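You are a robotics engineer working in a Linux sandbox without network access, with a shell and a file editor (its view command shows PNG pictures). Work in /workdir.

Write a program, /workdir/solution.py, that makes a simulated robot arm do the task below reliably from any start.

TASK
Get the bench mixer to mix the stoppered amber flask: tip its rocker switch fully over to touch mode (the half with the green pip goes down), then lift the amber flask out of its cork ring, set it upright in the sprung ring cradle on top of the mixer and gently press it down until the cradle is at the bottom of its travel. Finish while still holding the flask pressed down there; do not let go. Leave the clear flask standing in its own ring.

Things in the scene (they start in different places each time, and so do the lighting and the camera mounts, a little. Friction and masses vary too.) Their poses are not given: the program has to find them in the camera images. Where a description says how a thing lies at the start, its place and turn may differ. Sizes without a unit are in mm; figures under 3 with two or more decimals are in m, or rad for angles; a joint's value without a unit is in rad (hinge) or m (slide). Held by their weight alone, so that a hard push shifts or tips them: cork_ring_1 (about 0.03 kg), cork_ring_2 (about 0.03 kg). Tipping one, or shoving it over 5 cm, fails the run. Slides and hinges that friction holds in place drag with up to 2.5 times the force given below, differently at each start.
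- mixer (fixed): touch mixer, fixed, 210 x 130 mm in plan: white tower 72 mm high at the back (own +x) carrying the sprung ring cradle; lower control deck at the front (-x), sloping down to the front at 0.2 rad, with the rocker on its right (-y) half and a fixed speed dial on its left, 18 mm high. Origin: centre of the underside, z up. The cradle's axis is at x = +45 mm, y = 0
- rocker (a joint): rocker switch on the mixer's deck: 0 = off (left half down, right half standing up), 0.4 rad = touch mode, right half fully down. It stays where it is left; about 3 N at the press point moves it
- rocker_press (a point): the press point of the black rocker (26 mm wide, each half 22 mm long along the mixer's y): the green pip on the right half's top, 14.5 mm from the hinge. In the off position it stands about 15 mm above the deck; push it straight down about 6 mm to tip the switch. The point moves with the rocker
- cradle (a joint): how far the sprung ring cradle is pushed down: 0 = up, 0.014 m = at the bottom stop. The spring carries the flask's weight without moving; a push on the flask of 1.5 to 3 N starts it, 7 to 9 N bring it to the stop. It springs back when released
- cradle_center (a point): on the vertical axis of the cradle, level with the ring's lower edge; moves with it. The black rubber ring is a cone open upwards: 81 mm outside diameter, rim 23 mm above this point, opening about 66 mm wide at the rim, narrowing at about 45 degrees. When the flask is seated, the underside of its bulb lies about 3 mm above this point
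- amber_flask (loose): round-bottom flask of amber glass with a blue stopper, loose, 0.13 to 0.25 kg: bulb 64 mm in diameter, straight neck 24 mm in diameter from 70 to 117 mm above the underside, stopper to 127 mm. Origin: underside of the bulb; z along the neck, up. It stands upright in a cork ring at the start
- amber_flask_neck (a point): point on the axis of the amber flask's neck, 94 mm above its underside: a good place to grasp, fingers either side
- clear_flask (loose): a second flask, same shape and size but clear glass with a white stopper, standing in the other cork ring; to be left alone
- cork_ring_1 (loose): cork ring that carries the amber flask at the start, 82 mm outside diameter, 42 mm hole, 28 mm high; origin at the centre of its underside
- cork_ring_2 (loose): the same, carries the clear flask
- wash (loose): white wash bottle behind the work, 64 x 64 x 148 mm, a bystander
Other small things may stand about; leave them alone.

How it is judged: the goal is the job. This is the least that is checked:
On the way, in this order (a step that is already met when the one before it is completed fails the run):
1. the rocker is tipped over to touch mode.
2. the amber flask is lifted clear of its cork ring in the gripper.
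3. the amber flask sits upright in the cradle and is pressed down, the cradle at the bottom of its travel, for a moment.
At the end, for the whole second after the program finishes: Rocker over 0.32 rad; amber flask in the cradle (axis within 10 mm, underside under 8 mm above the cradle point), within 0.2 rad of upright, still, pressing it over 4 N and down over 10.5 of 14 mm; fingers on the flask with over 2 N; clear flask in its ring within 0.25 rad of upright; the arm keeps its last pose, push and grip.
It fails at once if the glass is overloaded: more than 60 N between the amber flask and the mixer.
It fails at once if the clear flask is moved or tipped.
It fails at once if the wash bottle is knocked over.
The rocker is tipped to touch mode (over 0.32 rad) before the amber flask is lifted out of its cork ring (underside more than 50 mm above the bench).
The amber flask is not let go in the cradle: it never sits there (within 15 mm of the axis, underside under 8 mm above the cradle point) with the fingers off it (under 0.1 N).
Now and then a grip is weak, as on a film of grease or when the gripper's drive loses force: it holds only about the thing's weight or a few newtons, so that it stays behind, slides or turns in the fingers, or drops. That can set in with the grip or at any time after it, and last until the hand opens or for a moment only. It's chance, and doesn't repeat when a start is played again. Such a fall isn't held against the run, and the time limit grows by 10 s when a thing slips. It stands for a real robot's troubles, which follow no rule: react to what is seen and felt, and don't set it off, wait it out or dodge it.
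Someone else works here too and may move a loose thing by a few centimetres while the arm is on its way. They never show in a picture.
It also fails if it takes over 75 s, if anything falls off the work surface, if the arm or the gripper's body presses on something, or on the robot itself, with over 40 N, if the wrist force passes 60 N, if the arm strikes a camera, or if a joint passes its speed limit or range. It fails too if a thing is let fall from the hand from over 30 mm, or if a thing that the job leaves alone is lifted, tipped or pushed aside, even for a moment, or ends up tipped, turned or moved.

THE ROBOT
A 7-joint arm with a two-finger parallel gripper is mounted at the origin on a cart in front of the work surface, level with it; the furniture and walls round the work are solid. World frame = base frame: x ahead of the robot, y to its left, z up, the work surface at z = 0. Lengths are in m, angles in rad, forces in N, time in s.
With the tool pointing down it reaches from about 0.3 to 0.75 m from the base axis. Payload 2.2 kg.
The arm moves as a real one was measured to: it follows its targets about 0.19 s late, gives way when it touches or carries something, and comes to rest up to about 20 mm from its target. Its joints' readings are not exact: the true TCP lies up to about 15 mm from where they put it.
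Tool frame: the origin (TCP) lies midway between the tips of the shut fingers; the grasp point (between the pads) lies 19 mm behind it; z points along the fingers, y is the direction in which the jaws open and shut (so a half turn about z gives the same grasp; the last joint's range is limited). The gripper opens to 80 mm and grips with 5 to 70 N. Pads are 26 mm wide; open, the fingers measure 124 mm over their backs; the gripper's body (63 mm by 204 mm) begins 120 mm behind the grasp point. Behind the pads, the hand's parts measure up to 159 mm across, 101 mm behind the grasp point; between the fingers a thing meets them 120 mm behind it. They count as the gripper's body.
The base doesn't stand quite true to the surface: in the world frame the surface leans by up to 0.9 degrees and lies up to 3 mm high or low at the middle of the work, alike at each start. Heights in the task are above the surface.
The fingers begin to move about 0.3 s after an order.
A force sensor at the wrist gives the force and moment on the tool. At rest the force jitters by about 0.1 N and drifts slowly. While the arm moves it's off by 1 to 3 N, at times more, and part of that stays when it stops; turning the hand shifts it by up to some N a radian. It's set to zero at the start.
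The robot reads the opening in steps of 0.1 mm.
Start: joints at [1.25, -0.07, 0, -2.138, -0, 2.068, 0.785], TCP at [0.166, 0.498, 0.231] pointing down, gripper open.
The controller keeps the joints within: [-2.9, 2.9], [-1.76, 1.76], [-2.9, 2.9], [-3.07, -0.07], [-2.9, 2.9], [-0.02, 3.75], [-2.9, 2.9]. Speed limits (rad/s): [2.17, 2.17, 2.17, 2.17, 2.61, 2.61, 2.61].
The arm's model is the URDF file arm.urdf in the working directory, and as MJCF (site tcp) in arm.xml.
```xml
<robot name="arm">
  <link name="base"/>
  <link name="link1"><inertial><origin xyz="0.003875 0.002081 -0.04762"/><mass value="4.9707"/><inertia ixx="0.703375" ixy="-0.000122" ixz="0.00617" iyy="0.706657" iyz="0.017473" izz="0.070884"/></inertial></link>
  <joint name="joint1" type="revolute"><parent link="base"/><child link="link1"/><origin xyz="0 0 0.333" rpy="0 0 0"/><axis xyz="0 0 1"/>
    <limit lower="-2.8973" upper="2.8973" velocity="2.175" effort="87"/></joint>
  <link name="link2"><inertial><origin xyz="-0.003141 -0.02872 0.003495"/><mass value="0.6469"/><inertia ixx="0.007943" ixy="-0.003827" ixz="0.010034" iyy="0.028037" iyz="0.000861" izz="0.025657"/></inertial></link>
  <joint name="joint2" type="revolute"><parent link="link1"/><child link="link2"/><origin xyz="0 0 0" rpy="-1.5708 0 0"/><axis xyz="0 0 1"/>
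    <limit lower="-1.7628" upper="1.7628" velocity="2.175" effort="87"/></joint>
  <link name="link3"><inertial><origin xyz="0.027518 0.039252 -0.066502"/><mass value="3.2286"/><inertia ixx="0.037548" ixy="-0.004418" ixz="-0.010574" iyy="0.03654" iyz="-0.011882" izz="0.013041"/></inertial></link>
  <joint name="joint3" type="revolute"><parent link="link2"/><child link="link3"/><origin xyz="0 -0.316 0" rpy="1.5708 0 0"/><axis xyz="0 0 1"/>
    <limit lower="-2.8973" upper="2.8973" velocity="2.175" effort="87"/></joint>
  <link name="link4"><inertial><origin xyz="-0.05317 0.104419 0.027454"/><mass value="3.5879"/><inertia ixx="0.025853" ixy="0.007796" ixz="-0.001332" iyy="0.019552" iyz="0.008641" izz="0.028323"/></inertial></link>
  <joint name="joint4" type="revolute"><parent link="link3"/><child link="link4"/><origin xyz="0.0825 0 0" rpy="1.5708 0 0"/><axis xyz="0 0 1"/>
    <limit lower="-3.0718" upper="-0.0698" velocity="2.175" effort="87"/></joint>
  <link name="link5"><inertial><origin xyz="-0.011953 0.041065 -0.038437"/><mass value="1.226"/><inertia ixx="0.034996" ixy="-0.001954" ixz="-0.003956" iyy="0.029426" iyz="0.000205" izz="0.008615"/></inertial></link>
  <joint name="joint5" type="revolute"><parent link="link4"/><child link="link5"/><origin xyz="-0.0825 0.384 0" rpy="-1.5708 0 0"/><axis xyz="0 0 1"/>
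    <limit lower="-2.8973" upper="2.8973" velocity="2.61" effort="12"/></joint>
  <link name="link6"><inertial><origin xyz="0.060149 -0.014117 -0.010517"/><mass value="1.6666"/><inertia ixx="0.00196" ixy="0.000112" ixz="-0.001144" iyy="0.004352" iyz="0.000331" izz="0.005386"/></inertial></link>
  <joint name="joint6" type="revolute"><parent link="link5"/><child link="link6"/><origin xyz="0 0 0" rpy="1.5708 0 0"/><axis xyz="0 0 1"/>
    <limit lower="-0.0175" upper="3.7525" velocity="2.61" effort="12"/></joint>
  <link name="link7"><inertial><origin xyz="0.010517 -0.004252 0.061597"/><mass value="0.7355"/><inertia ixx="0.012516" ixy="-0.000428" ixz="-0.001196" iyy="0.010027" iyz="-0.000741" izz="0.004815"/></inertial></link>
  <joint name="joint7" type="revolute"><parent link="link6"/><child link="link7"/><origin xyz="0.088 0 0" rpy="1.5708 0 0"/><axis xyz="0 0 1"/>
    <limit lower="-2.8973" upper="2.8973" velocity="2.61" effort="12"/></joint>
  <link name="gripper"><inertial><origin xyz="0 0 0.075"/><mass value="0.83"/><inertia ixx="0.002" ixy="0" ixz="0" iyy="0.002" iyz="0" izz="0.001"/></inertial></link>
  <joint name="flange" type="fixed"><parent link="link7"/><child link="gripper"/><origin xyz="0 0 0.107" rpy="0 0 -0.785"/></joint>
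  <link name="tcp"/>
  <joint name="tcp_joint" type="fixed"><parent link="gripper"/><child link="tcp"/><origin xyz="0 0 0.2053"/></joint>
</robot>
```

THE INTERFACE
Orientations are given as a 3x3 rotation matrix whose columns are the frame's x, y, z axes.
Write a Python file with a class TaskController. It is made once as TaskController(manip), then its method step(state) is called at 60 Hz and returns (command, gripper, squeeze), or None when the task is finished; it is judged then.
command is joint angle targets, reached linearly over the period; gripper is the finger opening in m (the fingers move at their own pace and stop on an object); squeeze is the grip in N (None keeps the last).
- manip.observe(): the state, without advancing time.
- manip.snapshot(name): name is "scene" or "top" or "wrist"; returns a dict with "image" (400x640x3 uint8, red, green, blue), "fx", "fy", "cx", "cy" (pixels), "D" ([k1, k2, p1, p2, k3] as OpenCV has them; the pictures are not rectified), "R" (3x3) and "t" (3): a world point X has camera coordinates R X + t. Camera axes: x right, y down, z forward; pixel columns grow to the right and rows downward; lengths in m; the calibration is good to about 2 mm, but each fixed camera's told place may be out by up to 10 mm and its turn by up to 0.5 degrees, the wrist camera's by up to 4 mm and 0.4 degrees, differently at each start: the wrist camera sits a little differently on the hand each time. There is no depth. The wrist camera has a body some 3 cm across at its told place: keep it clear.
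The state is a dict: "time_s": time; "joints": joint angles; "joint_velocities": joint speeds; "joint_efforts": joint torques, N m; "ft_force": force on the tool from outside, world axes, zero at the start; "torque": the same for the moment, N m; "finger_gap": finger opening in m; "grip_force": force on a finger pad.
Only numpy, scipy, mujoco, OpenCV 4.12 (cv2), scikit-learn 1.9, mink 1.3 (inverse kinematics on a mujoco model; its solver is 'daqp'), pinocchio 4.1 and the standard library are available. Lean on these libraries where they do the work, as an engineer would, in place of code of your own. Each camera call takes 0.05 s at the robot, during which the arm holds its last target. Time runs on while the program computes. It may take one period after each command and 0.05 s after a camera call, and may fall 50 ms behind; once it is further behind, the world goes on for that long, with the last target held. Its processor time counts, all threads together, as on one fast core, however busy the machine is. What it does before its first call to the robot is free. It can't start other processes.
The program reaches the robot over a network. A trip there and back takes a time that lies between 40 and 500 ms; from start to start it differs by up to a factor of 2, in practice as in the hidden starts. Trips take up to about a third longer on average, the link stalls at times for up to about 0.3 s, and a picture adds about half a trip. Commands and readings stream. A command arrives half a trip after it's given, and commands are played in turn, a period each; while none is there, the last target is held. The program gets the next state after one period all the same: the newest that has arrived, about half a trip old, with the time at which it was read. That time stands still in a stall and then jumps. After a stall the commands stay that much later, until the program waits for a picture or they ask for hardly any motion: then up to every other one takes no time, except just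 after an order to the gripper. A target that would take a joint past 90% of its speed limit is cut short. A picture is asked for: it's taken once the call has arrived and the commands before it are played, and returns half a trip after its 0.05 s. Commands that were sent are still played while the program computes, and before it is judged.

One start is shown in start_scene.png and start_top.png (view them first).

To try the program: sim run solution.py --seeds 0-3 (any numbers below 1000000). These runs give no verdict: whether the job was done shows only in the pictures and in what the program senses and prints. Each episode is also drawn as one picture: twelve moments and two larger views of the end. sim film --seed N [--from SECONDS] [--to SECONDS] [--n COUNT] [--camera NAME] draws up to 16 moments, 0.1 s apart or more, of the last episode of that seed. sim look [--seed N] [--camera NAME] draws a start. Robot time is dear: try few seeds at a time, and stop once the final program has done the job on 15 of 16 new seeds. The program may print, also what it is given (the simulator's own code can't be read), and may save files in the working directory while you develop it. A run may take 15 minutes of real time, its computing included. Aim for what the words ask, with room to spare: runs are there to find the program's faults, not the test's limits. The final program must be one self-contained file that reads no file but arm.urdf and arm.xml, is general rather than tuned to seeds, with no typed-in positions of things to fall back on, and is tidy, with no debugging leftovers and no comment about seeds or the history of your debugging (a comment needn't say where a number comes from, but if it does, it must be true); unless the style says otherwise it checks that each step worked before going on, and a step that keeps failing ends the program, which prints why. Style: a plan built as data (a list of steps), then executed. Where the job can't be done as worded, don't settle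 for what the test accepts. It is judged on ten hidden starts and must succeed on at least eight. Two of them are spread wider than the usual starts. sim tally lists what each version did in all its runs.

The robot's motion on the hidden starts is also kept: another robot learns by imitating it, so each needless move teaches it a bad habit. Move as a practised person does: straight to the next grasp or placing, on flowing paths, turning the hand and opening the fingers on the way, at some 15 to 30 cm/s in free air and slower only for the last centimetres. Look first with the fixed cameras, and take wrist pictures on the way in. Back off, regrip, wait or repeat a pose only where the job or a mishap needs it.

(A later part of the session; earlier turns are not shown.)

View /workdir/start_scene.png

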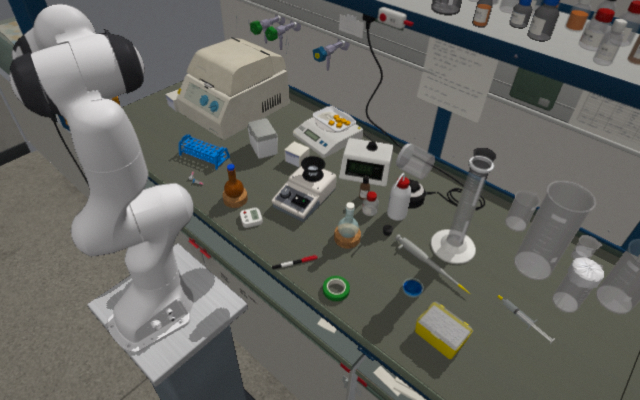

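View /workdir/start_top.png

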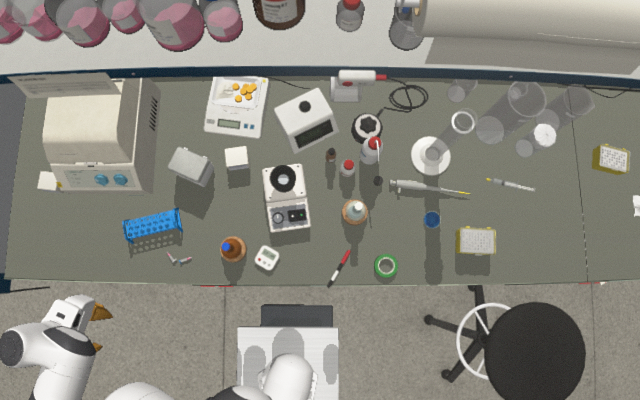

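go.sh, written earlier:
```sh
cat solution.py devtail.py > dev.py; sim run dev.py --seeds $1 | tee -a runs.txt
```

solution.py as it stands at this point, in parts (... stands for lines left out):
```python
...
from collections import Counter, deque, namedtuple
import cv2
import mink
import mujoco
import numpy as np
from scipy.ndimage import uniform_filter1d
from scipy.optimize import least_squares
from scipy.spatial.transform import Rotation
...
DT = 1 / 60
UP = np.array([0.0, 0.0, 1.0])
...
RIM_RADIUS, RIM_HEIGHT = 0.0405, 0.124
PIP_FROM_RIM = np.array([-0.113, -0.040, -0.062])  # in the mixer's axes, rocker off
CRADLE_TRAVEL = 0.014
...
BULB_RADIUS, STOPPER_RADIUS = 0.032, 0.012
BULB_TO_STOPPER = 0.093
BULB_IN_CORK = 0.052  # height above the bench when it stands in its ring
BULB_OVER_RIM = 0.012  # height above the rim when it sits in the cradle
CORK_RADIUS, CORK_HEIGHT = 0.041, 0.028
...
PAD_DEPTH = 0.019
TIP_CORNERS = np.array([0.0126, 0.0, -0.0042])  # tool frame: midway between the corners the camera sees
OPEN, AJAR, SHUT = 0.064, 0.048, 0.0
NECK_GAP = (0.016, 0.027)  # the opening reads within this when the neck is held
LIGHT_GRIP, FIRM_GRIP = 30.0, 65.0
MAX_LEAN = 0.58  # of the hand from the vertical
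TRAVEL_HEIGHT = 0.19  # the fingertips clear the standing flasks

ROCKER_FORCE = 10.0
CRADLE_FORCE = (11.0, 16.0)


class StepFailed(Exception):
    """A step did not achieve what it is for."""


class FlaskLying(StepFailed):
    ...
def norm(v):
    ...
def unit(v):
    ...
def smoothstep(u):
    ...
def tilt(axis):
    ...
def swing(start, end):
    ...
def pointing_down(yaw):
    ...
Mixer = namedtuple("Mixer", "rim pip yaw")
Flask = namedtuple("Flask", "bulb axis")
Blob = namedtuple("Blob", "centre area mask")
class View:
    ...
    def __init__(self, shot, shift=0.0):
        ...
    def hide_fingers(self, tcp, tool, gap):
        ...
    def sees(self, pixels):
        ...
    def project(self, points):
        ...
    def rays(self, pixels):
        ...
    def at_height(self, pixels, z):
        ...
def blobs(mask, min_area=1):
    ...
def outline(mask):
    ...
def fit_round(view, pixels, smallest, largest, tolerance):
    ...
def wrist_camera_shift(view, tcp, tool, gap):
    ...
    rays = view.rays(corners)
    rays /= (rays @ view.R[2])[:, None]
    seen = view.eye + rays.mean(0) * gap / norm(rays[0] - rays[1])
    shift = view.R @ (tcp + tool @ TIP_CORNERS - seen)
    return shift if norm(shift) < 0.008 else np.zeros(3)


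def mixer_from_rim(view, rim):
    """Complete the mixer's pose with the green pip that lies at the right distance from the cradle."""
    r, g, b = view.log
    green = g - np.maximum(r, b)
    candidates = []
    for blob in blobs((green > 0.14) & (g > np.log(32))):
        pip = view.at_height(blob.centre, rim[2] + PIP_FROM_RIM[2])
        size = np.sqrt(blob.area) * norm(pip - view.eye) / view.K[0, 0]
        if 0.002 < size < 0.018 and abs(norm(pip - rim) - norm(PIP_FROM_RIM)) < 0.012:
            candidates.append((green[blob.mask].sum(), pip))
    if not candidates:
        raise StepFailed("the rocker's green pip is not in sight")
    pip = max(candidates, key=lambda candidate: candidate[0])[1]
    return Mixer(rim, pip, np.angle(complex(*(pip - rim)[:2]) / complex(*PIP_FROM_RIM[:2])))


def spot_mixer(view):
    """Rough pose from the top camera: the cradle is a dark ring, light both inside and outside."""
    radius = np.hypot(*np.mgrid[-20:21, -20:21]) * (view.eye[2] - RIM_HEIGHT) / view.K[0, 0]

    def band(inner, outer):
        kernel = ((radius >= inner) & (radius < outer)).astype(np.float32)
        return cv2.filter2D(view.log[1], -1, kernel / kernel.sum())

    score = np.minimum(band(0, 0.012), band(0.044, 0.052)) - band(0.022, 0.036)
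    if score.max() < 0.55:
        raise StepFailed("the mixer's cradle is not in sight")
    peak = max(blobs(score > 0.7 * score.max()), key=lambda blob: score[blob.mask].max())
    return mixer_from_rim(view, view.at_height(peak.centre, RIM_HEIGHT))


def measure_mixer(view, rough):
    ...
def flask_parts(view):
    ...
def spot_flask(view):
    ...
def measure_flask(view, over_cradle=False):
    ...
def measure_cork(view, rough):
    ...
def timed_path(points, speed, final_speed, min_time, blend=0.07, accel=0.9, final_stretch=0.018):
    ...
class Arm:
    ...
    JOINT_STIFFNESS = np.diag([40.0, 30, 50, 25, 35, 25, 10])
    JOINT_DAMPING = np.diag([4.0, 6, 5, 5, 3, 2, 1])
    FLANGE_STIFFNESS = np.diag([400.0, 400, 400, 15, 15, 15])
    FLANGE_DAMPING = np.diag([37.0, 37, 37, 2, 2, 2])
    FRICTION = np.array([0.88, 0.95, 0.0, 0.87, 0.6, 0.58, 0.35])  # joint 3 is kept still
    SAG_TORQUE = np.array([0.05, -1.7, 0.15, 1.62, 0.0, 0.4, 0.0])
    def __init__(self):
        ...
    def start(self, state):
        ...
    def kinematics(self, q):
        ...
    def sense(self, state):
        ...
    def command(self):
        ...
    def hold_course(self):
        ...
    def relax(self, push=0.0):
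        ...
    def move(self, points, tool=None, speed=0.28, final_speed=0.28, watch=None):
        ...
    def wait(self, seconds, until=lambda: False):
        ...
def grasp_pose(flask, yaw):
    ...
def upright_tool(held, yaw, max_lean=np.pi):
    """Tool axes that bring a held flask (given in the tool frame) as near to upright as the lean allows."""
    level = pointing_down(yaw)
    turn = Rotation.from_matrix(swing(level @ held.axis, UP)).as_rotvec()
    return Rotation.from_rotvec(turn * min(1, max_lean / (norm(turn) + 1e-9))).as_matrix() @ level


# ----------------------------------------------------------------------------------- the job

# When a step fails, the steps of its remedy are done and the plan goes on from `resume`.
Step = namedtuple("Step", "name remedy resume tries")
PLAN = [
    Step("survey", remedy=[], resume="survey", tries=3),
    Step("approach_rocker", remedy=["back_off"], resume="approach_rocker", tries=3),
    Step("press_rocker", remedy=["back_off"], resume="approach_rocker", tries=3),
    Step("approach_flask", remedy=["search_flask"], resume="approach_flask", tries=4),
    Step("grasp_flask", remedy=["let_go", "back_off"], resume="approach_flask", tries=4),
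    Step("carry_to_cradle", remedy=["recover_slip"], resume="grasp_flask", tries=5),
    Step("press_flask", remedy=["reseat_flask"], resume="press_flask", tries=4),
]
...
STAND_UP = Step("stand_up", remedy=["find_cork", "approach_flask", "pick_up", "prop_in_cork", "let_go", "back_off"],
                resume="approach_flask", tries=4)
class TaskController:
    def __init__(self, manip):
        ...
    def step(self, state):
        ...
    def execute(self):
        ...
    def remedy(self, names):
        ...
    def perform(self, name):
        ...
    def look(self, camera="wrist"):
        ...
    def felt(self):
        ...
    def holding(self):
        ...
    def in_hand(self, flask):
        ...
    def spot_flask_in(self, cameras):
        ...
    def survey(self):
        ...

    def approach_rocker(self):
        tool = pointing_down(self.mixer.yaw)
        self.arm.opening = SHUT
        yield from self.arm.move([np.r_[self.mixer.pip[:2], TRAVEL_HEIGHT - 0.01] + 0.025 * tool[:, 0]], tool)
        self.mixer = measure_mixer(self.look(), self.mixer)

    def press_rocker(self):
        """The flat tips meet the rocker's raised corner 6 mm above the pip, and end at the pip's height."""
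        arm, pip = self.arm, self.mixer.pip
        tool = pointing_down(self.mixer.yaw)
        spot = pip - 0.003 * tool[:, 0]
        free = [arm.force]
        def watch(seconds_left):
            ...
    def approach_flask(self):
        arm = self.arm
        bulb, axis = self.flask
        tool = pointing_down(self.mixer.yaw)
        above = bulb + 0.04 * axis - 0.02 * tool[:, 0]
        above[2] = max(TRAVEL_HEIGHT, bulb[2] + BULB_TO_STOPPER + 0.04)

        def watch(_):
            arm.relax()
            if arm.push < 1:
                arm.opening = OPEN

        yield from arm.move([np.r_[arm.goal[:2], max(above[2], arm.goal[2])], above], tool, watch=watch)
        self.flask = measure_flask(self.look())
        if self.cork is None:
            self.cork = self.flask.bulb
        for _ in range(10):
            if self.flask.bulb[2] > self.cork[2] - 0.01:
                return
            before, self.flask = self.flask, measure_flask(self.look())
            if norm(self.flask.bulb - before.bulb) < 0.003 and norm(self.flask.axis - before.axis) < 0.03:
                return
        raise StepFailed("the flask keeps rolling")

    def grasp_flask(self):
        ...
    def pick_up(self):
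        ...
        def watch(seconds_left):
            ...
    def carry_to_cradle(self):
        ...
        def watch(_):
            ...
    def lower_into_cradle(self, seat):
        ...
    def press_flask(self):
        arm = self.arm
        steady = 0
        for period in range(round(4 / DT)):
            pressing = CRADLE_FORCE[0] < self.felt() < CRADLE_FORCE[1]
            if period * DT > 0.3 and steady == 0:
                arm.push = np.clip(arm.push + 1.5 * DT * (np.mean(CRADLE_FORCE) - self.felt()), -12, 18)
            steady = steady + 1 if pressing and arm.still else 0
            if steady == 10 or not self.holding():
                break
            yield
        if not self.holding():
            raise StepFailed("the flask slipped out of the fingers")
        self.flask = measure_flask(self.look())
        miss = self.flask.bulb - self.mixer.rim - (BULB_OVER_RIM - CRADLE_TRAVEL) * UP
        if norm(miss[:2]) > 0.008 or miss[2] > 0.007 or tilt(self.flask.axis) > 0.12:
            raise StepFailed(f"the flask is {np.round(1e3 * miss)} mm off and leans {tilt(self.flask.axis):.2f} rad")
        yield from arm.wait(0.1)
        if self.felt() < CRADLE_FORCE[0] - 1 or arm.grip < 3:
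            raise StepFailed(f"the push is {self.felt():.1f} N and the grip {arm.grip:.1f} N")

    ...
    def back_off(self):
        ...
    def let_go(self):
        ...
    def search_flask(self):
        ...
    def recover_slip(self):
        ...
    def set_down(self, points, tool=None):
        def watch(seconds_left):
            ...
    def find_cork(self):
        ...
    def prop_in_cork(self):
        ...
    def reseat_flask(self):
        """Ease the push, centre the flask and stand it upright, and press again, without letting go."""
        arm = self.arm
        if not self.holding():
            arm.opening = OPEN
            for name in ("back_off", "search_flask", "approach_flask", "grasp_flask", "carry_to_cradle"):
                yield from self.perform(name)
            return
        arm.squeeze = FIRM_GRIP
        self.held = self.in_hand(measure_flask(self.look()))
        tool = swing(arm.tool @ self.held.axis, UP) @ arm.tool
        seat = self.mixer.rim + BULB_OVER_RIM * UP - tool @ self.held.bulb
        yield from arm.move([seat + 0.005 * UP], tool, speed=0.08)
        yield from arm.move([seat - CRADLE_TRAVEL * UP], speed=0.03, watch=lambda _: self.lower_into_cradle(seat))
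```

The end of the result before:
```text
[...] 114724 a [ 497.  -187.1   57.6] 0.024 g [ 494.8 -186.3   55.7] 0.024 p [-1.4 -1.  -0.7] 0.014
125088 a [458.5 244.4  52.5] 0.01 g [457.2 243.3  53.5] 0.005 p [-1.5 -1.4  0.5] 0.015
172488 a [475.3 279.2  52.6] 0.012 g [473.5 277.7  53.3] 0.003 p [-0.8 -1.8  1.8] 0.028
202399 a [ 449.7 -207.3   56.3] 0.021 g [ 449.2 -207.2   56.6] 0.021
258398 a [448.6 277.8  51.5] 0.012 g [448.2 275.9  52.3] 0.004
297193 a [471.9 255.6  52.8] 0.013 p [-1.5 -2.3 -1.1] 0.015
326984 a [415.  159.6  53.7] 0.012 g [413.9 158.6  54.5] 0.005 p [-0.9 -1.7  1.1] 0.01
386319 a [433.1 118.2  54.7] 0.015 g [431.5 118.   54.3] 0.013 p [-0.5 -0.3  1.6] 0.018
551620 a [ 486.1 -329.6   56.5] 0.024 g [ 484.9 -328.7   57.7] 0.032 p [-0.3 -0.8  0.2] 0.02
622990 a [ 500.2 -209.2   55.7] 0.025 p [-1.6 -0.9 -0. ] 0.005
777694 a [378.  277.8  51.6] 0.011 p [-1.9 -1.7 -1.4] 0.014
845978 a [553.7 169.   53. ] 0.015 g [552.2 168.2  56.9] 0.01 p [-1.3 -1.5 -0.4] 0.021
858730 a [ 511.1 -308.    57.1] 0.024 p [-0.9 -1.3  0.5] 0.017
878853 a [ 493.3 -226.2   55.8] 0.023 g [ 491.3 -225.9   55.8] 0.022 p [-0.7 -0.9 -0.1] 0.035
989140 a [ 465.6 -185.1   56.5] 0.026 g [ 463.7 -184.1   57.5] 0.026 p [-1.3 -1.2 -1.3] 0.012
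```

```bash
cd /workdir; python - <<'E'
s=open('solution.py').read()
s=s.replace('''measure_flask(self.look())
        miss =''','''measure_flask(self.look(), over_cradle=True)
        miss =''').replace("self.in_hand(measure_flask(self.look()))","self.in_hand(measure_flask(self.look(), over_cradle=True))").replace("(11.0, 16.0)","(11.0, 17.0)").replace("miss[2] > 0.007","miss[2] > 0.009")
open('solution.py','w').write(s)
E
bash go.sh 3,15-25 | grep -v drawn | cut -c1-175 | grep -v -e survey -e approach_rocker -e "  press_rocker" -e "[0-9] press_rocker"
```

```text
seed 3: ran (13.96 s)
  peaks (forces smoothed over 0.04 s; joint_speed as a share of its limit): {'wrist_N': 13.29, 'joint_speed': 0.3}
  printed:
    ID 202399 [0.0002 0.0005 0.0022]
      7.1 approach_flask   tcp [ 0.4256 -0.2056  0.1894] err [ 1.   0.6 -0.6] F -0.1 gap 64.0 grip 0 [ 0.4497 -0.2073  0.0563] [-0.0105  0.0181  0.9998]
      9.0 grasp_flask      tcp [ 0.4504 -0.2062  0.0939] err [ 1.1  0.4 -0.4] F -0.3 gap 21.6 grip 30 [ 0.4497 -0.2073  0.0563] [-0.0105  0.0181  0.9998]
     11.8 carry_to_cradle  tcp [0.5901 0.066  0.1636] err [ 0.3 -0.8  5.6] F 5.4 gap 21.6 grip 30 [ 0.4497 -0.2073  0.0563] [-0.0105  0.0181  0.9998]
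     12.5 press_flask      tcp [0.5901 0.066  0.1585] err [ 0.3 -0.8  0.5] F 12.8 gap 21.6 grip 30 [0.5883 0.0652 0.1232] [ 0.0217 -0.0013  0.9998]
    Done: mixer in touch mode, flask held down with 12.8 N
seed 15: ran (14.78 s)
  peaks (forces smoothed over 0.04 s; joint_speed as a share of its limit): {'wrist_N': 13.53, 'joint_speed': 0.31}
  printed:
    ID 258398 [0.0037 0.0002 0.0031]
      7.5 approach_flask   tcp [0.4196 0.2856 0.1892] err [ 0.5 -0.1 -0.8] F 0.1 gap 64.0 grip 0 [0.4486 0.2778 0.0515] [-0.01   -0.0073  0.9999]
      9.2 grasp_flask      tcp [0.4495 0.2769 0.0888] err [ 1.3 -0.6 -0.7] F 0.2 gap 21.6 grip 30 [0.4486 0.2778 0.0515] [-0.01   -0.0073  0.9999]
     12.6 carry_to_cradle  tcp [ 0.6155 -0.0106  0.1661] err [-0.  -0.5  7.5] F 5.5 gap 21.6 grip 30 [0.4486 0.2778 0.0515] [-0.01   -0.0073  0.9999]
     13.3 press_flask      tcp [ 0.6154 -0.0108  0.1592] err [-0.2 -0.7  0.5] F 13.5 gap 21.6 grip 30 [ 0.6135 -0.0106  0.1239] [ 0.0167 -0.0108  0.9998]
    Done: mixer in touch mode, flask held down with 13.5 N
seed 16: ran (15.58 s, 0.05 s of it while the program computed)
  peaks (forces smoothed over 0.04 s; joint_speed as a share of its limit): {'wrist_N': 13.97, 'joint_speed': 0.37}
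  printed:
    ID 289858 [ 0.0006 -0.002   0.0028]
      7.9 approach_flask   tcp [0.4708 0.1395 0.1894] err [ 0.9 -1.4 -0.6] F -1.4 gap 64.0 grip 0 [0.5057 0.1443 0.053 ] [-0.0102  0.006   0.9999]
     10.6 grasp_flask      tcp [0.5071 0.1449 0.0906] err [ 1.8  0.3 -0.4] F 0.0 gap 21.6 grip 30 [0.5057 0.1443 0.053 ] [-0.0102  0.006   0.9999]
     13.3 carry_to_cradle  tcp [ 0.5518 -0.1239  0.1677] err [ 0.6 -0.2  8.5] F 4.2 gap 21.6 grip 30 [0.5057 0.1443 0.053 ] [-0.0102  0.006   0.9999]
     14.1 press_flask      tcp [ 0.552  -0.124   0.1606] err [ 0.9 -0.3  1.4] F 13.8 gap 21.6 grip 30 [ 0.5482 -0.1245  0.122 ] [ 0.011  -0.0017  0.9999]
    Done: mixer in touch mode, flask held down with 13.8 N
seed 17: ran (14.5 s, 0.05 s of it while the program computed)
  peaks (forces smoothed over 0.04 s; joint_speed as a share of its limit): {'wrist_N': 12.65, 'joint_speed': 0.32}
  printed:
    ID 523223 [0.0006 0.0023 0.0032]
      7.4 approach_flask   tcp [0.3963 0.2404 0.1894] err [ 0.3  0.  -0.6] F 0.4 gap 64.0 grip 0 [0.435  0.2345 0.0517] [-0.0119  0.0016  0.9999]
      9.6 grasp_flask      tcp [0.4356 0.2341 0.0894] err [ 1.  -0.4 -0.4] F 0.7 gap 21.6 grip 30 [0.435  0.2345 0.0517] [-0.0119  0.0016  0.9999]
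     12.4 carry_to_cradle  tcp [ 0.5915 -0.0199  0.1624] err [ 0.1 -0.5  3.1] F 7.3 gap 21.6 grip 30 [0.435  0.2345 0.0517] [-0.0119  0.0016  0.9999]
     13.0 press_flask      tcp [ 0.5916 -0.0199  0.1585] err [ 0.1 -0.5 -0.8] F 13.0 gap 21.6 grip 30 [ 0.5892 -0.0204  0.1237] [ 0.0167 -0.0007  0.9999]
    Done: mixer in touch mode, flask held down with 13.0 N
seed 18: ran (14.36 s)
  peaks (forces smoothed over 0.04 s; joint_speed as a share of its limit): {'wrist_N': 14.12, 'joint_speed': 0.31}
  printed:
    ID 567888 [-0.0005 -0.0023  0.0017]
      7.6 approach_flask   tcp [ 0.5333 -0.2142  0.1889] err [ 0.7  0.4 -1.1] F -0.1 gap 64.0 grip 0 [ 0.5569 -0.24    0.0592] [-0.0068  0.0221  0.9997]
      9.7 grasp_flask      tcp [ 0.5572 -0.2405  0.0958] err [ 0.5 -1.3 -1.4] F 0.8 gap 21.6 grip 30 [ 0.5569 -0.24    0.0592] [-0.0068  0.0221  0.9997]
     12.1 carry_to_cradle  tcp [ 0.6163 -0.057   0.1663] err [ 0.4 -0.6  7. ] F 6.6 gap 21.6 grip 30 [ 0.5569 -0.24    0.0592] [-0.0068  0.0221  0.9997]
     12.9 press_flask      tcp [ 0.6164 -0.057   0.1612] err [ 0.5 -0.6  1.9] F 14.2 gap 21.6 grip 30 [ 0.6137 -0.057   0.1245] [ 0.0088 -0.0021  1.    ]
    Done: mixer in touch mode, flask held down with 14.2 N
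seed 19: ran (15.32 s)
  peaks (forces smoothed over 0.04 s; joint_speed as a share of its limit): {'wrist_N': 13.37, 'joint_speed': 0.29}
  printed:
    ID 530165 [ 0.0022 -0.0002  0.0004]
      7.9 approach_flask   tcp [0.5107 0.2726 0.1888] err [ 0.5 -0.1 -1.2] F -0.3 gap 64.0 grip 0 [0.5366 0.2564 0.0524] [-0.0194  0.003   0.9998]
     10.2 grasp_flask      tcp [0.5371 0.2555 0.0892] err [ 1.2 -1.  -1.3] F 0.0 gap 21.6 grip 30 [0.5366 0.2564 0.0524] [-0.0194  0.003   0.9998]
     12.8 carry_to_cradle  tcp [0.6138 0.0301 0.169 ] err [ 0.3 -0.9 11.1] F 3.7 gap 21.6 grip 30 [0.5366 0.2564 0.0524] [-0.0194  0.003   0.9998]
     13.8 press_flask      tcp [0.6138 0.0301 0.1581] err [ 0.3 -0.9  0.1] F 12.8 gap 21.6 grip 30 [0.6107 0.0303 0.1242] [ 0.0227 -0.0042  0.9997]
    Done: mixer in touch mode, flask held down with 12.8 N
seed 20: ran (16.08 s)
  peaks (forces smoothed over 0.04 s; joint_speed as a share of its limit): {'wrist_N': 13.12, 'joint_speed': 0.35}
  printed:
    ID 624690 [0.0001 0.0003 0.0023]
      8.2 approach_flask   tcp [ 0.4541 -0.3448  0.189 ] err [ 0.8  0.3 -1. ] F 0.6 gap 64.0 grip 0 [ 0.477  -0.3459  0.0568] [-0.0014  0.0232  0.9997]
     10.5 grasp_flask      tcp [ 0.4782 -0.3446  0.0935] err [ 1.3  0.4 -1.2] F 0.4 gap 21.6 grip 30 [ 0.477  -0.3459  0.0568] [-0.0014  0.0232  0.9997]
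     13.5 carry_to_cradle  tcp [0.5458 0.0239 0.1654] err [-0.2 -0.8  7. ] F 4.6 gap 21.6 grip 30 [ 0.477  -0.3459  0.0568] [-0.0014  0.0232  0.9997]
     14.5 press_flask      tcp [0.5458 0.0239 0.1572] err [-0.2 -0.8 -1.1] F 11.9 gap 21.6 grip 30 [0.5445 0.0233 0.1245] [ 0.0244 -0.0005  0.9997]
    Done: mixer in touch mode, flask held down with 11.9 N
seed 21: ran (13.3 s)
  peaks (forces smoothed over 0.04 s; joint_speed as a share of its limit): {'wrist_N': 12.85, 'joint_speed': 0.31}
  printed:
    ID 614505 [-0.0003  0.0019  0.0014]
      6.9 approach_flask   tcp [ 0.5574 -0.1909  0.1889] err [ 0.6  0.4 -1.1] F 0.2 gap 64.0 grip 0 [ 0.5734 -0.2154  0.0554] [-0.0118  0.0232  0.9997]
      8.9 grasp_flask      tcp [ 0.5732 -0.2154  0.0917] err [ 0.3 -1.  -1.6] F -0.2 gap 21.6 grip 30 [ 0.5734 -0.2154  0.0554] [-0.0118  0.0232  0.9997]
     11.2 carry_to_cradle  tcp [ 0.6243 -0.0572  0.1632] err [ 0.3 -0.8  4.4] F 5.1 gap 21.6 grip 30 [ 0.5734 -0.2154  0.0554] [-0.0118  0.0232  0.9997]
     11.8 press_flask      tcp [ 0.6244 -0.0573  0.1576] err [ 0.3 -0.8 -1.2] F 11.6 gap 21.6 grip 30 [ 0.6224 -0.0574  0.1254] [0.0215 0.0013 0.9998]
    Done: mixer in touch mode, flask held down with 11.6 N
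seed 22: ran (15.21 s)
  peaks (forces smoothed over 0.04 s; joint_speed as a share of its limit): {'wrist_N': 14.22, 'joint_speed': 0.31}
  printed:
    ID 383330 [-0.0004  0.0001 -0.0006]
      7.7 approach_flask   tcp [ 0.4437 -0.1507  0.1892] err [ 0.2  0.8 -0.8] F 1.3 gap 64.0 grip 0 [ 0.4738 -0.1553  0.0555] [-0.0149  0.0182  0.9997]
     10.2 grasp_flask      tcp [ 0.4749 -0.1542  0.0933] err [ 1.7  0.4 -0.2] F 0.3 gap 21.6 grip 30 [ 0.4738 -0.1553  0.0555] [-0.0149  0.0182  0.9997]
     12.6 carry_to_cradle  tcp [0.6203 0.0117 0.1687] err [ 0.8 -0.4 10.3] F 4.4 gap 21.6 grip 30 [ 0.4738 -0.1553  0.0555] [-0.0149  0.0182  0.9997]
     13.6 press_flask      tcp [0.6204 0.0118 0.1588] err [ 1.  -0.3  0.3] F 13.1 gap 21.6 grip 30 [0.6172 0.0105 0.1233] [0.0228 0.0042 0.9997]
    Done: mixer in touch mode, flask held down with 13.1 N
seed 23: ran (20.02 s)
  peaks (forces smoothed over 0.04 s; joint_speed as a share of its limit): {'wrist_N': 15.27, 'joint_speed': 0.48}
  printed:
    ID 622855 [-0.0005 -0.001   0.0025]
      9.8 back_off         tcp [ 0.7643 -0.0544  0.1072] err [  3.3  -3.7 -82.8] F -0.2 gap 0.4 grip 0 [ 0.5693 -0.1611  0.052 ] [0. 0. 1.]
     14.1 back_off         tcp [ 0.7724 -0.0479  0.1319] err [  4.2  -3.7 -58.1] F -0.5 gap 0.4 grip 0 [ 0.5693 -0.1611  0.052 ] [0. 0. 1.]
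     15.8 back_off         tcp [ 0.7514 -0.0246  0.2   ] err [  4.2   1.  -30. ] F -0.0 gap 0.4 grip 0 [ 0.5693 -0.1611  0.052 ] [0. 0. 1.]
     17.6 back_off         tcp [ 0.7517 -0.0243  0.1991] err [  4.4   1.3 -30.9] F -1.4 gap 0.4 grip 0 [ 0.5693 -0.1611  0.052 ] [0. 0. 1.]
seed 24: ran (15.72 s, 0.05 s of it while the program computed)
  peaks (forces smoothed over 0.04 s; joint_speed as a share of its limit): {'wrist_N': 14.54, 'joint_speed': 0.35}
  printed:
    ID 711356 [ 0.0032  0.0045 -0.0006]
      8.3 approach_flask   tcp [0.3891 0.171  0.1898] err [-0.3 -0.3 -0.2] F -0.7 gap 64.0 grip 0 [0.4283 0.162  0.0561] [-0.0088 -0.0028  1.    ]
     10.6 grasp_flask      tcp [0.4285 0.1613 0.0939] err [ 0.6 -0.6 -0.2] F -0.3 gap 21.6 grip 30 [0.4283 0.162  0.0561] [-0.0088 -0.0028  1.    ]
     13.3 carry_to_cradle  tcp [ 0.5654 -0.0886  0.1702] err [ 0.5 -0.7  9.3] F 4.4 gap 21.6 grip 30 [0.4283 0.162  0.0561] [-0.0088 -0.0028  1.    ]
     14.2 press_flask      tcp [ 0.5656 -0.0889  0.1633] err [ 0.8 -0.9  2.4] F 13.6 gap 21.6 grip 30 [ 0.5629 -0.0893  0.123 ] [ 0.0021 -0.0092  1.    ]
    Done: mixer in touch mode, flask held down with 13.6 N
seed 25: ran (14.47 s, 0.05 s of it while the program computed)
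  peaks (forces smoothed over 0.04 s; joint_speed as a share of its limit): {'wrist_N': 12.46, 'joint_speed': 0.32}
  printed:
    ID 395837 [ 0.0026 -0.0005 -0.0005]
      7.2 approach_flask   tcp [ 0.4291 -0.2743  0.1893] err [ 1.3  0.8 -0.7] F -1.1 gap 64.0 grip 0 [ 0.4603 -0.2867  0.0574] [-0.0122  0.0193  0.9997]
      9.6 grasp_flask      tcp [ 0.4613 -0.2858  0.0943] err [ 1.4  0.2 -1.1] F -1.0 gap 21.6 grip 30 [ 0.4603 -0.2867  0.0574] [-0.0122  0.0193  0.9997]
     12.3 carry_to_cradle  tcp [ 0.5979 -0.0145  0.1623] err [ 0.4 -1.1  2.3] F 5.2 gap 21.6 grip 30 [ 0.4603 -0.2867  0.0574] [-0.0122  0.0193  0.9997]
     13.0 press_flask      tcp [ 0.598  -0.0146  0.1587] err [ 0.5 -1.2 -1.2] F 11.0 gap 21.6 grip 30 [ 0.5953 -0.0147  0.1251] [ 0.0218 -0.0053  0.9997]
    Done: mixer in touch mode, flask held down with 11.0 N
12 run
```

```bash
cd /workdir; grep -A22 "^seed 23" runs.txt | cut -c1-220; python - <<'E'
import pickle,cv2,numpy as np
d=pickle.load(open('data/r_622855.pkl','rb'));p=d['pics']
cv2.imwrite('pics/C.png',np.hstack([cv2.resize(p[0][1]['image'][80:240,190:446],(640,400),interpolation=cv2.INTER_CUBIC),p[2][1]['image']])[...,::-1])
E
```

View /workdir/pics/C.png

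```text
seed 23: ran (20.02 s)
  peaks (forces smoothed over 0.04 s; joint_speed as a share of its limit): {'wrist_N': 15.27, 'joint_speed': 0.48}
  printed:
    ID 622855 [-0.0005 -0.001   0.0025]
      0.0 survey           tcp [0.1648 0.496  0.2265] err [0. 0. 0.] F -0.1 gap 80.5 grip 0 [0.6312 0.0053 0.124 ] [ 0.7493 -0.0521  0.062 ] 2.3490361013443075
      3.9 approach_rocker  tcp [ 0.7323 -0.0355  0.1784] err [ 0.6 -1.2 -1.6] F 0.5 gap 0.4 grip 0 [0.6447 0.0075 0.1201] [ 0.7589 -0.0485  0.0581] 2.345658035729966
      8.9 press_rocker     tcp [ 0.7452 -0.0568  0.0354] err [-15.8  -6.2 -20.7] F 8.8 gap 0.4 grip 5 [0.6447 0.0075 0.1201] [ 0.7589 -0.0485  0.0581] 2.345658035729966
    press_rocker: the fingers met no firm stop
      9.8 back_off         tcp [ 0.7643 -0.0544  0.1072] err [  3.3  -3.7 -82.8] F -0.2 gap 0.4 grip 0 [ 0.5693 -0.1611  0.052 ] [0. 0. 1.]
     10.3 approach_rocker  tcp [ 0.7459 -0.0288  0.1757] err [ 4.4  1.8 -4.3] F -0.2 gap 0.4 grip 0 [0.6443 0.0072 0.1199] [ 0.7659 -0.0422  0.0579] 2.4152414731296283
     13.2 press_rocker     tcp [ 0.7596 -0.0506  0.0604] err [-8.6 -6.3  4.5] F 11.3 gap 0.4 grip 6 [0.6443 0.0072 0.1199] [ 0.7659 -0.0422  0.0579] 2.4152414731296283
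    press_rocker: the fingers stopped [-6. -8.  3.] mm from a tipped rocker
     14.1 back_off         tcp [ 0.7724 -0.0479  0.1319] err [  4.2  -3.7 -58.1] F -0.5 gap 0.4 grip 0 [ 0.5693 -0.1611  0.052 ] [0. 0. 1.]
     14.6 approach_rocker  tcp [ 0.7521 -0.0237  0.1755] err [ 4.8  2.  -4.5] F -0.2 gap 0.4 grip 0 [0.6443 0.0072 0.1199] [ 0.7659 -0.0422  0.0579] 2.4152414731296283
    approach_rocker: the rocker's green pip is not in sight
     15.8 back_off         tcp [ 0.7514 -0.0246  0.2   ] err [  4.2   1.  -30. ] F -0.0 gap 0.4 grip 0 [ 0.5693 -0.1611  0.052 ] [0. 0. 1.]
     16.4 approach_rocker  tcp [ 0.75   -0.0242  0.1772] err [ 2.8  1.4 -2.8] F 0.8 gap 0.4 grip 0 [0.6443 0.0072 0.1199] [ 0.7659 -0.0422  0.0579] 2.4152414731296283
    approach_rocker: the rocker's green pip is not in sight
     17.6 back_off         tcp [ 0.7517 -0.0243  0.1991] err [  4.4   1.3 -30.9] F -1.4 gap 0.4 grip 0 [ 0.5693 -0.1611  0.052 ] [0. 0. 1.]
     18.2 approach_rocker  tcp [ 0.7502 -0.024   0.177 ] err [ 3.   1.7 -3. ] F 0.6 gap 0.4 grip 0 [0.6443 0.0072 0.1199] [ 0.7659 -0.0422  0.0579] 2.4152414731296283
    Giving up: approach_rocker failed 3 times: the rocker's green pip is not in sight
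seed 24: ran (15.72 s, 0.05 s of it while the program computed)
  peaks (forces smoothed over 0.04 s; joint_speed as a share of its limit): {'wrist_N': 14.54, 'joint_speed': 0.35}
--
seed 23 drawn, picture: /workdir/pics/film_48_23.png
seed 24 drawn, picture: /workdir/pics/film_48_24.png
seed 25 drawn, picture: /workdir/pics/film_48_25.png
12 run
```

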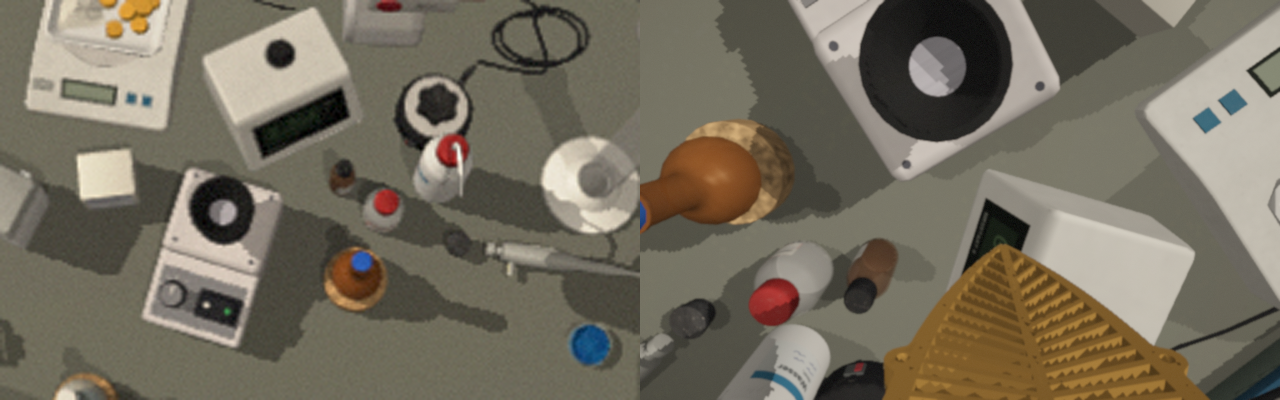

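```bash
cd /workdir; python - <<'E'
s=open('solution.py').read()
a=s.index("def mixer_from_rim");b=s.index("def spot_mixer")
s=s[:a]+'''def mixer_from_rim(view, rim):
    """Complete the mixer's pose with the pip: the brightest small green spot where the deck can be."""
    r, g, b = view.log
    green = view.image @ np.float32([-0.5, 1, -0.5])
    candidates = []
    for blob in blobs((g - np.maximum(r, b) > 0.14) & (green > 10)):
        pip = view.at_height(blob.centre, rim[2] + PIP_FROM_RIM[2])
        yaw = np.angle(complex(*(pip - rim)[:2]) / complex(*PIP_FROM_RIM[:2]))
        size = np.sqrt(blob.area) * norm(pip - view.eye) / view.K[0, 0]
        faces_robot = abs(yaw) < np.pi / 2
        if faces_robot and 0.002 < size < 0.018 and abs(norm(pip - rim) - norm(PIP_FROM_RIM)) < 0.012:
            candidates.append((green[blob.mask].max(), Mixer(rim, pip, yaw)))
    if not candidates:
        raise StepFailed("the rocker's green pip is not in sight")
    return max(candidates, key=lambda candidate: candidate[0])[1]


'''+s[b:]
open('solution.py','w').write(s)
E
cat > t10.py <<'E'
from solution import *
import pickle,glob
np.set_printoptions(precision=3,suppress=True,linewidth=250)
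for f in sorted(glob.glob('data/r_*')):
    d=pickle.load(open(f,'rb'));o=[]
    for gain in (1,.5,1.4,np.array([1.12,1,.82]),np.array([.88,1,1.12])):
        G=lambda c:dict(c,image=np.clip(c['image']*1.*gain+np.random.normal(0,1.5,(400,640,3)),0,255).astype(np.uint8))
        try:
            v=View(G(d['pics'][0][1]));m=spot_mixer(v);F=spot_flask(v);r=[m.pip,F.bulb]
            if '622855' not in f: r+=[measure_mixer(View(G(d['pics'][2][1]),d['shift']),m).pip,measure_flask(View(G([p for p in d['pics'] if p[3]=='approach_flask'][0][1]),d['shift'])).bulb]
            o.append(r)
        except StepFailed as e: print('  FAIL',gain,e)
    o=np.array(o);print(f[7:13],o[0,0],o[0,1],round(m.yaw,2),(norm(o-o[0]).max(0)*1e3).round(1))
E
python t10.py
cat > exp.py <<'E'

_carry=TaskController.carry_to_cradle
def carry(self):
    if getattr(self,'_did',0):
        return (yield from _carry(self))
    self._did=1
    arm=self.arm;g=arm.goal.copy();rng=np.random.default_rng(int(abs(g[1])*100));T=arm.goal_tool
    d=unit((self.mixer.rim-g)*[1,1,0])*.1;h=np.array([rng.choice([-1,1]),0,0.]);h=unit(h-unit(d)*(unit(d)@h))
    yield from arm.move([g+.05*UP,g+d+.05*UP,g+d-.014*UP],swing(UP,unit(UP+.25*h))@T);yield from arm.wait(.2)
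    arm.opening=.08;yield from arm.wait(.8)
    yield from arm.move([g+d+.13*UP],T)
    raise StepFailed('TEST set down')
TaskController.carry_to_cradle=carry
E
cat solution.py exp.py devtail.py > dev.py; sim run dev.py --seeds 15,20 | cut -c1-180
```

```text
025978 [ 0.524 -0.055  0.062] [0.437 0.205 0.052] 0.22 [0.9 0.2 0.2 0.3]
114724 [ 0.451 -0.057  0.062] [ 0.487 -0.177  0.052] -0.15 [0.6 0.3 0.2 0.3]
125088 [0.508 0.031 0.062] [0.436 0.242 0.052] -0.35 [0.9 0.5 0.2 0.1]
172488 [ 0.445 -0.022  0.062] [0.465 0.28  0.052] -0.25 [0.7 0.4 0.3 0.5]
202399 [0.47  0.016 0.062] [ 0.445 -0.205  0.052] 0.06 [0.5 0.7 0.2 0.5]
258398 [ 0.486 -0.003  0.062] [0.438 0.28  0.052] -0.32 [0.7 0.4 0.2 0.1]
289858 [ 0.421 -0.153  0.062] [0.49  0.139 0.052] -0.08 [0.9 0.4 0.2 0.1]
297193 [0.433 0.048 0.062] [0.469 0.256 0.052] -0.36 [0.5 0.2 0.4 0.3]
326984 [ 0.5   -0.054  0.062] [0.407 0.158 0.052] -0.18 [1.  0.3 0.1 0.6]
383330 [ 0.5   -0.038  0.062] [ 0.463 -0.149  0.052] 0.11 [0.4 1.3 0.1 0.2]
386319 [ 0.501 -0.05   0.062] [0.423 0.117 0.052] 0.2 [0.5 0.4 0.1 0.3]
395837 [ 0.464 -0.042  0.062] [ 0.448 -0.277  0.052] -0.08 [1.2 0.4 0.2 0.2]
523223 [ 0.456 -0.037  0.062] [0.416 0.239 0.052] -0.09 [0.7 0.2 0.2 0.1]
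530165 [0.489 0.043 0.062] [0.529 0.266 0.052] -0.32 [0.7 0.2 0.1 0.6]
551620 [ 0.453 -0.088  0.062] [ 0.475 -0.304  0.052] 0.33 [1.3 0.5 0.2 0.2]
567888 [ 0.49  -0.049  0.062] [ 0.552 -0.22   0.052] -0.29 [0.9 0.2 0.2 0.5]
614505 [ 0.506 -0.049  0.062] [ 0.576 -0.197  0.052] -0.28 [1.2 0.2 0.2 0.3]
622855 [ 0.518 -0.     0.062] [ 0.569 -0.161  0.052] -0.3 [1.3 0.2]
622990 [0.483 0.04  0.062] [ 0.502 -0.197  0.052] -0.31 [1.6 0.  0.2 0.3]
624690 [ 0.422 -0.022  0.062] [ 0.473 -0.345  0.052] 0.02 [0.7 0.5 0.1 0.4]
711356 [ 0.436 -0.11   0.062] [0.409 0.172 0.052] 0.02 [0.5 0.6 0.3 0.6]
777694 [ 0.458 -0.081  0.062] [0.364 0.275 0.052] -0.3 [0.7 0.1 0.1 0.5]
845978 [ 0.499 -0.025  0.062] [0.544 0.177 0.052] -0.23 [0.5 0.4 0.1 0.1]
858730 [ 0.433 -0.048  0.062] [ 0.508 -0.299  0.052] -0.07 [1.1 0.3 0.3 0.3]
878853 [ 0.442 -0.073  0.062] [ 0.485 -0.206  0.052] 0.27 [0.  0.5 0.2 0.3]
989140 [0.519 0.01  0.062] [ 0.466 -0.17   0.052] -0.18 [0.7 0.2 0.2 0.3]
seed 15: ran (33.29 s)
  peaks (forces smoothed over 0.04 s; joint_speed as a share of its limit): {'wrist_N': 12.96, 'joint_speed': 0.62}
  printed:
    ID 258398 [0.0037 0.0002 0.0031]
      0.0 survey           tcp [0.1648 0.496  0.2265] err [-0. -0. -0.] F -0.1 gap 80.5 grip 0 [ 0.6001 -0.0008  0.124 ] [ 0.4857 -0.0028  0.062 ] -0.32254920881694316
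      3.2 approach_rocker  tcp [ 0.51   -0.0102  0.1793] err [ 0.6  0.5 -0.7] F -0.0 gap 0.4 grip 0 [ 0.6142 -0.0096  0.1233] [ 0.4934 -0.0129  0.0613] -0.31346061459706137
      5.5 press_rocker     tcp [ 0.4912 -0.0133  0.0622] err [ 0.7 -1.3  2.9] F 10.7 gap 0.4 grip 6 [ 0.6142 -0.0096  0.1233] [ 0.4934 -0.0129  0.0613] -0.31346061459706137
      7.5 approach_flask   tcp [0.4196 0.2856 0.1892] err [ 0.5 -0.1 -0.8] F 0.1 gap 64.0 grip 0 [0.4486 0.2778 0.0515] [-0.01   -0.0073  0.9999]
      9.2 grasp_flask      tcp [0.4495 0.2769 0.0888] err [ 1.3 -0.6 -0.7] F 0.2 gap 21.6 grip 30 [0.4486 0.2778 0.0515] [-0.01   -0.0073  0.9999]
     12.8 carry_to_cradle  tcp [0.5013 0.192  0.1975] err [  2.9   1.1 -22. ] F 1.0 gap 80.0 grip 0 [0.4486 0.2778 0.0515] [-0.01   -0.0073  0.9999]
    carry_to_cradle: TEST set down
     15.0 recover_slip     tcp [0.4361 0.1805 0.1883] err [ 1.6  1.  -1.7] F -0.3 gap 64.0 grip 0 [0.4543 0.176  0.0349] [-0.9062 -0.4222  0.024 ]
     15.0 grasp_flask      tcp [0.4361 0.1805 0.1883] err [ 1.6  1.  -1.7] F -0.3 gap 64.0 grip 0 [0.4543 0.176  0.0349] [-0.9062 -0.4222  0.024 ]
    grasp_flask: the flask is lying down
     16.4 find_cork        tcp [0.4298 0.2842 0.1893] err [ 0.1  0.2 -0.7] F -0.1 gap 64.0 grip 0 [0.4543 0.176  0.0349] [-0.9062 -0.4222  0.024 ]
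     17.6 approach_flask   tcp [0.3981 0.1658 0.1894] err [-0.9  0.6 -0.6] F 0.3 gap 64.0 grip 0 [0.4542 0.1769 0.0353] [-0.9063 -0.4225  0.0127]
     20.4 pick_up          tcp [0.4084 0.1539 0.0244] err [6.2 1.2 6.4] F 4.5 gap 20.5 grip 66 [0.4542 0.1769 0.0353] [-0.9063 -0.4225  0.0127]
     22.9 prop_in_cork     tcp [0.4131 0.2899 0.0876] err [ 3.3 -1.7  3. ] F -1.6 gap 20.4 grip 65 [0.4483 0.279  0.0515] [-0.5856  0.1898  0.7881]
     23.6 let_go           tcp [0.4132 0.2902 0.0819] err [ 3.4 -1.4 -2.7] F 0.0 gap 36.9 grip 0 [0.4483 0.279  0.0515] [-0.5856  0.1898  0.7881]
     24.5 back_off         tcp [0.4416 0.2854 0.1721] err [  5.8   2.2 -17.9] F 1.3 gap 48.0 grip 0 [0.4483 0.279  0.0515] [-0.5856  0.1898  0.7881]
     25.4 approach_flask   tcp [0.4068 0.2946 0.1884] err [ 0.9  1.8 -1.6] F 0.7 gap 64.0 grip 0 [0.4496 0.2792 0.0523] [-0.5482  0.2117  0.8091]
     27.6 grasp_flask      tcp [0.4275 0.2904 0.0891] err [2.8 1.7 1.7] F 0.8 gap 21.0 grip 65 [0.4496 0.2792 0.0523] [-0.5482  0.2117  0.8091]
     30.6 carry_to_cradle  tcp [ 0.6185 -0.013   0.1722] err [ 2.7 -2.9  6.7] F 4.3 gap 21.0 grip 65 [0.4496 0.2792 0.0523] [-0.5482  0.2117  0.8091]
     31.8 press_flask      tcp [ 0.6194 -0.0129  0.1638] err [ 3.6 -2.7 -1.7] F 12.4 gap 21.0 grip 65 [ 0.6115 -0.0113  0.1214] [-0.0111  0.0018  0.9999]
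    Done: mixer in touch mode, flask held down with 12.4 N
seed 20: ran (35.48 s, 0.05 s of it while the program computed)
  peaks (forces smoothed over 0.04 s; joint_speed as a share of its limit): {'wrist_N': 14.75, 'joint_speed': 0.63}
  printed:
    ID 624690 [0.     0.0003 0.0022]
      0.0 survey           tcp [0.1648 0.496  0.2265] err [-0.  0.  0.] F 0.0 gap 80.5 grip 0 [0.5317 0.0197 0.124 ] [ 0.4217 -0.0225  0.062 ] 0.025491559669213282
      3.4 approach_rocker  tcp [ 0.4466 -0.0213  0.1798] err [-0.1  0.5 -0.2] F 0.0 gap 0.4 grip 0 [0.5447 0.0247 0.1236] [ 0.4312 -0.0184  0.0616] 0.022225859852715434
      6.2 press_rocker     tcp [ 0.4298 -0.018   0.0624] err [1.6 0.4 2.8] F 10.9 gap 0.4 grip 6 [0.5447 0.0247 0.1236] [ 0.4312 -0.0184  0.0616] 0.022225859852715434
      8.2 approach_flask   tcp [ 0.4541 -0.3448  0.189 ] err [ 0.8  0.3 -1. ] F 0.4 gap 64.0 grip 0 [ 0.477  -0.3458  0.0568] [-0.0014  0.0236  0.9997]
     10.5 grasp_flask      tcp [ 0.4782 -0.3445  0.0936] err [ 1.3  0.4 -1.2] F 0.3 gap 21.6 grip 30 [ 0.477  -0.3458  0.0568] [-0.0014  0.0236  0.9997]
     13.7 carry_to_cradle  tcp [ 0.4988 -0.2475  0.187 ] err [  3.8  -0.9 -37.8] F 0.4 gap 80.0 grip 0 [ 0.477  -0.3458  0.0568] [-0.0014  0.0236  0.9997]
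    carry_to_cradle: TEST set down
     15.0 recover_slip     tcp [ 0.3797 -0.2376  0.1893] err [ 0.6 -1.  -0.7] F -0.5 gap 64.0 grip 0 [ 0.4391 -0.2396  0.0385] [-0.9709  0.1178 -0.2086]
     15.0 grasp_flask      tcp [ 0.3797 -0.2376  0.1893] err [ 0.6 -1.  -0.7] F -0.5 gap 64.0 grip 0 [ 0.4391 -0.2396  0.0385] [-0.9709  0.1178 -0.2086]
    grasp_flask: the flask is lying down
     16.8 find_cork        tcp [ 0.4566 -0.3469  0.1891] err [-0.4 -0.6 -0.9] F 0.2 gap 64.0 grip 0 [ 0.4391 -0.2396  0.0385] [-0.9709  0.1178 -0.2086]
     18.3 approach_flask   tcp [ 0.381 -0.236  0.189] err [ 0.6 -0.6 -1. ] F 0.5 gap 64.0 grip 0 [ 0.4391 -0.2396  0.0384] [-0.971   0.1169 -0.2086]
     21.5 pick_up          tcp [ 0.3838 -0.2343  0.016 ] err [ 2.9 -1.7  0.2] F 0.6 gap 20.4 grip 65 [ 0.4391 -0.2396  0.0384] [-0.971   0.1169 -0.2086]
     23.9 prop_in_cork     tcp [ 0.4277 -0.3467  0.0952] err [4.1 2.1 9.7] F -3.5 gap 20.4 grip 65 [ 0.4762 -0.3477  0.0568] [-0.7828 -0.0174  0.622 ]
     24.9 let_go           tcp [ 0.4287 -0.3476  0.0829] err [ 5.1  1.2 -2.5] F -0.9 gap 39.3 grip 0 [ 0.4762 -0.3477  0.0568] [-0.7828 -0.0174  0.622 ]
     25.8 back_off         tcp [ 0.4547 -0.3504  0.1443] err [  3.7  -2.2 -45.7] F -1.0 gap 48.0 grip 0 [ 0.4762 -0.3477  0.0568] [-0.7828 -0.0174  0.622 ]
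     26.7 approach_flask   tcp [ 0.4273 -0.3505  0.1845] err [ 2.4 -1.7 -5.5] F 0.9 gap 64.0 grip 0 [ 0.4774 -0.3465  0.0584] [-0.7558 -0.0306  0.6541]
     29.1 grasp_flask      tcp [ 0.4406 -0.35    0.0809] err [ 0.5 -2.1 -2.8] F 0.7 gap 20.8 grip 65 [ 0.4774 -0.3465  0.0584] [-0.7558 -0.0306  0.6541]
     32.2 carry_to_cradle  tcp [0.5403 0.0247 0.1752] err [ 2.7  0.2 11. ] F 2.4 gap 20.8 grip 65 [ 0.4774 -0.3465  0.0584] [-0.7558 -0.0306  0.6541]
     33.9 press_flask      tcp [0.5412 0.0239 0.1621] err [ 3.5 -0.6 -2.1] F 13.6 gap 20.8 grip 65 [0.544  0.0239 0.1221] [-0.0447 -0.0287  0.9986]
    Done: mixer in touch mode, flask held down with 13.6 N
seed 15 drawn, picture: /workdir/pics/film_50_15.png
seed 20 drawn, picture: /workdir/pics/film_50_20.png
2 run
```

View /workdir/pics/film_50_20.png

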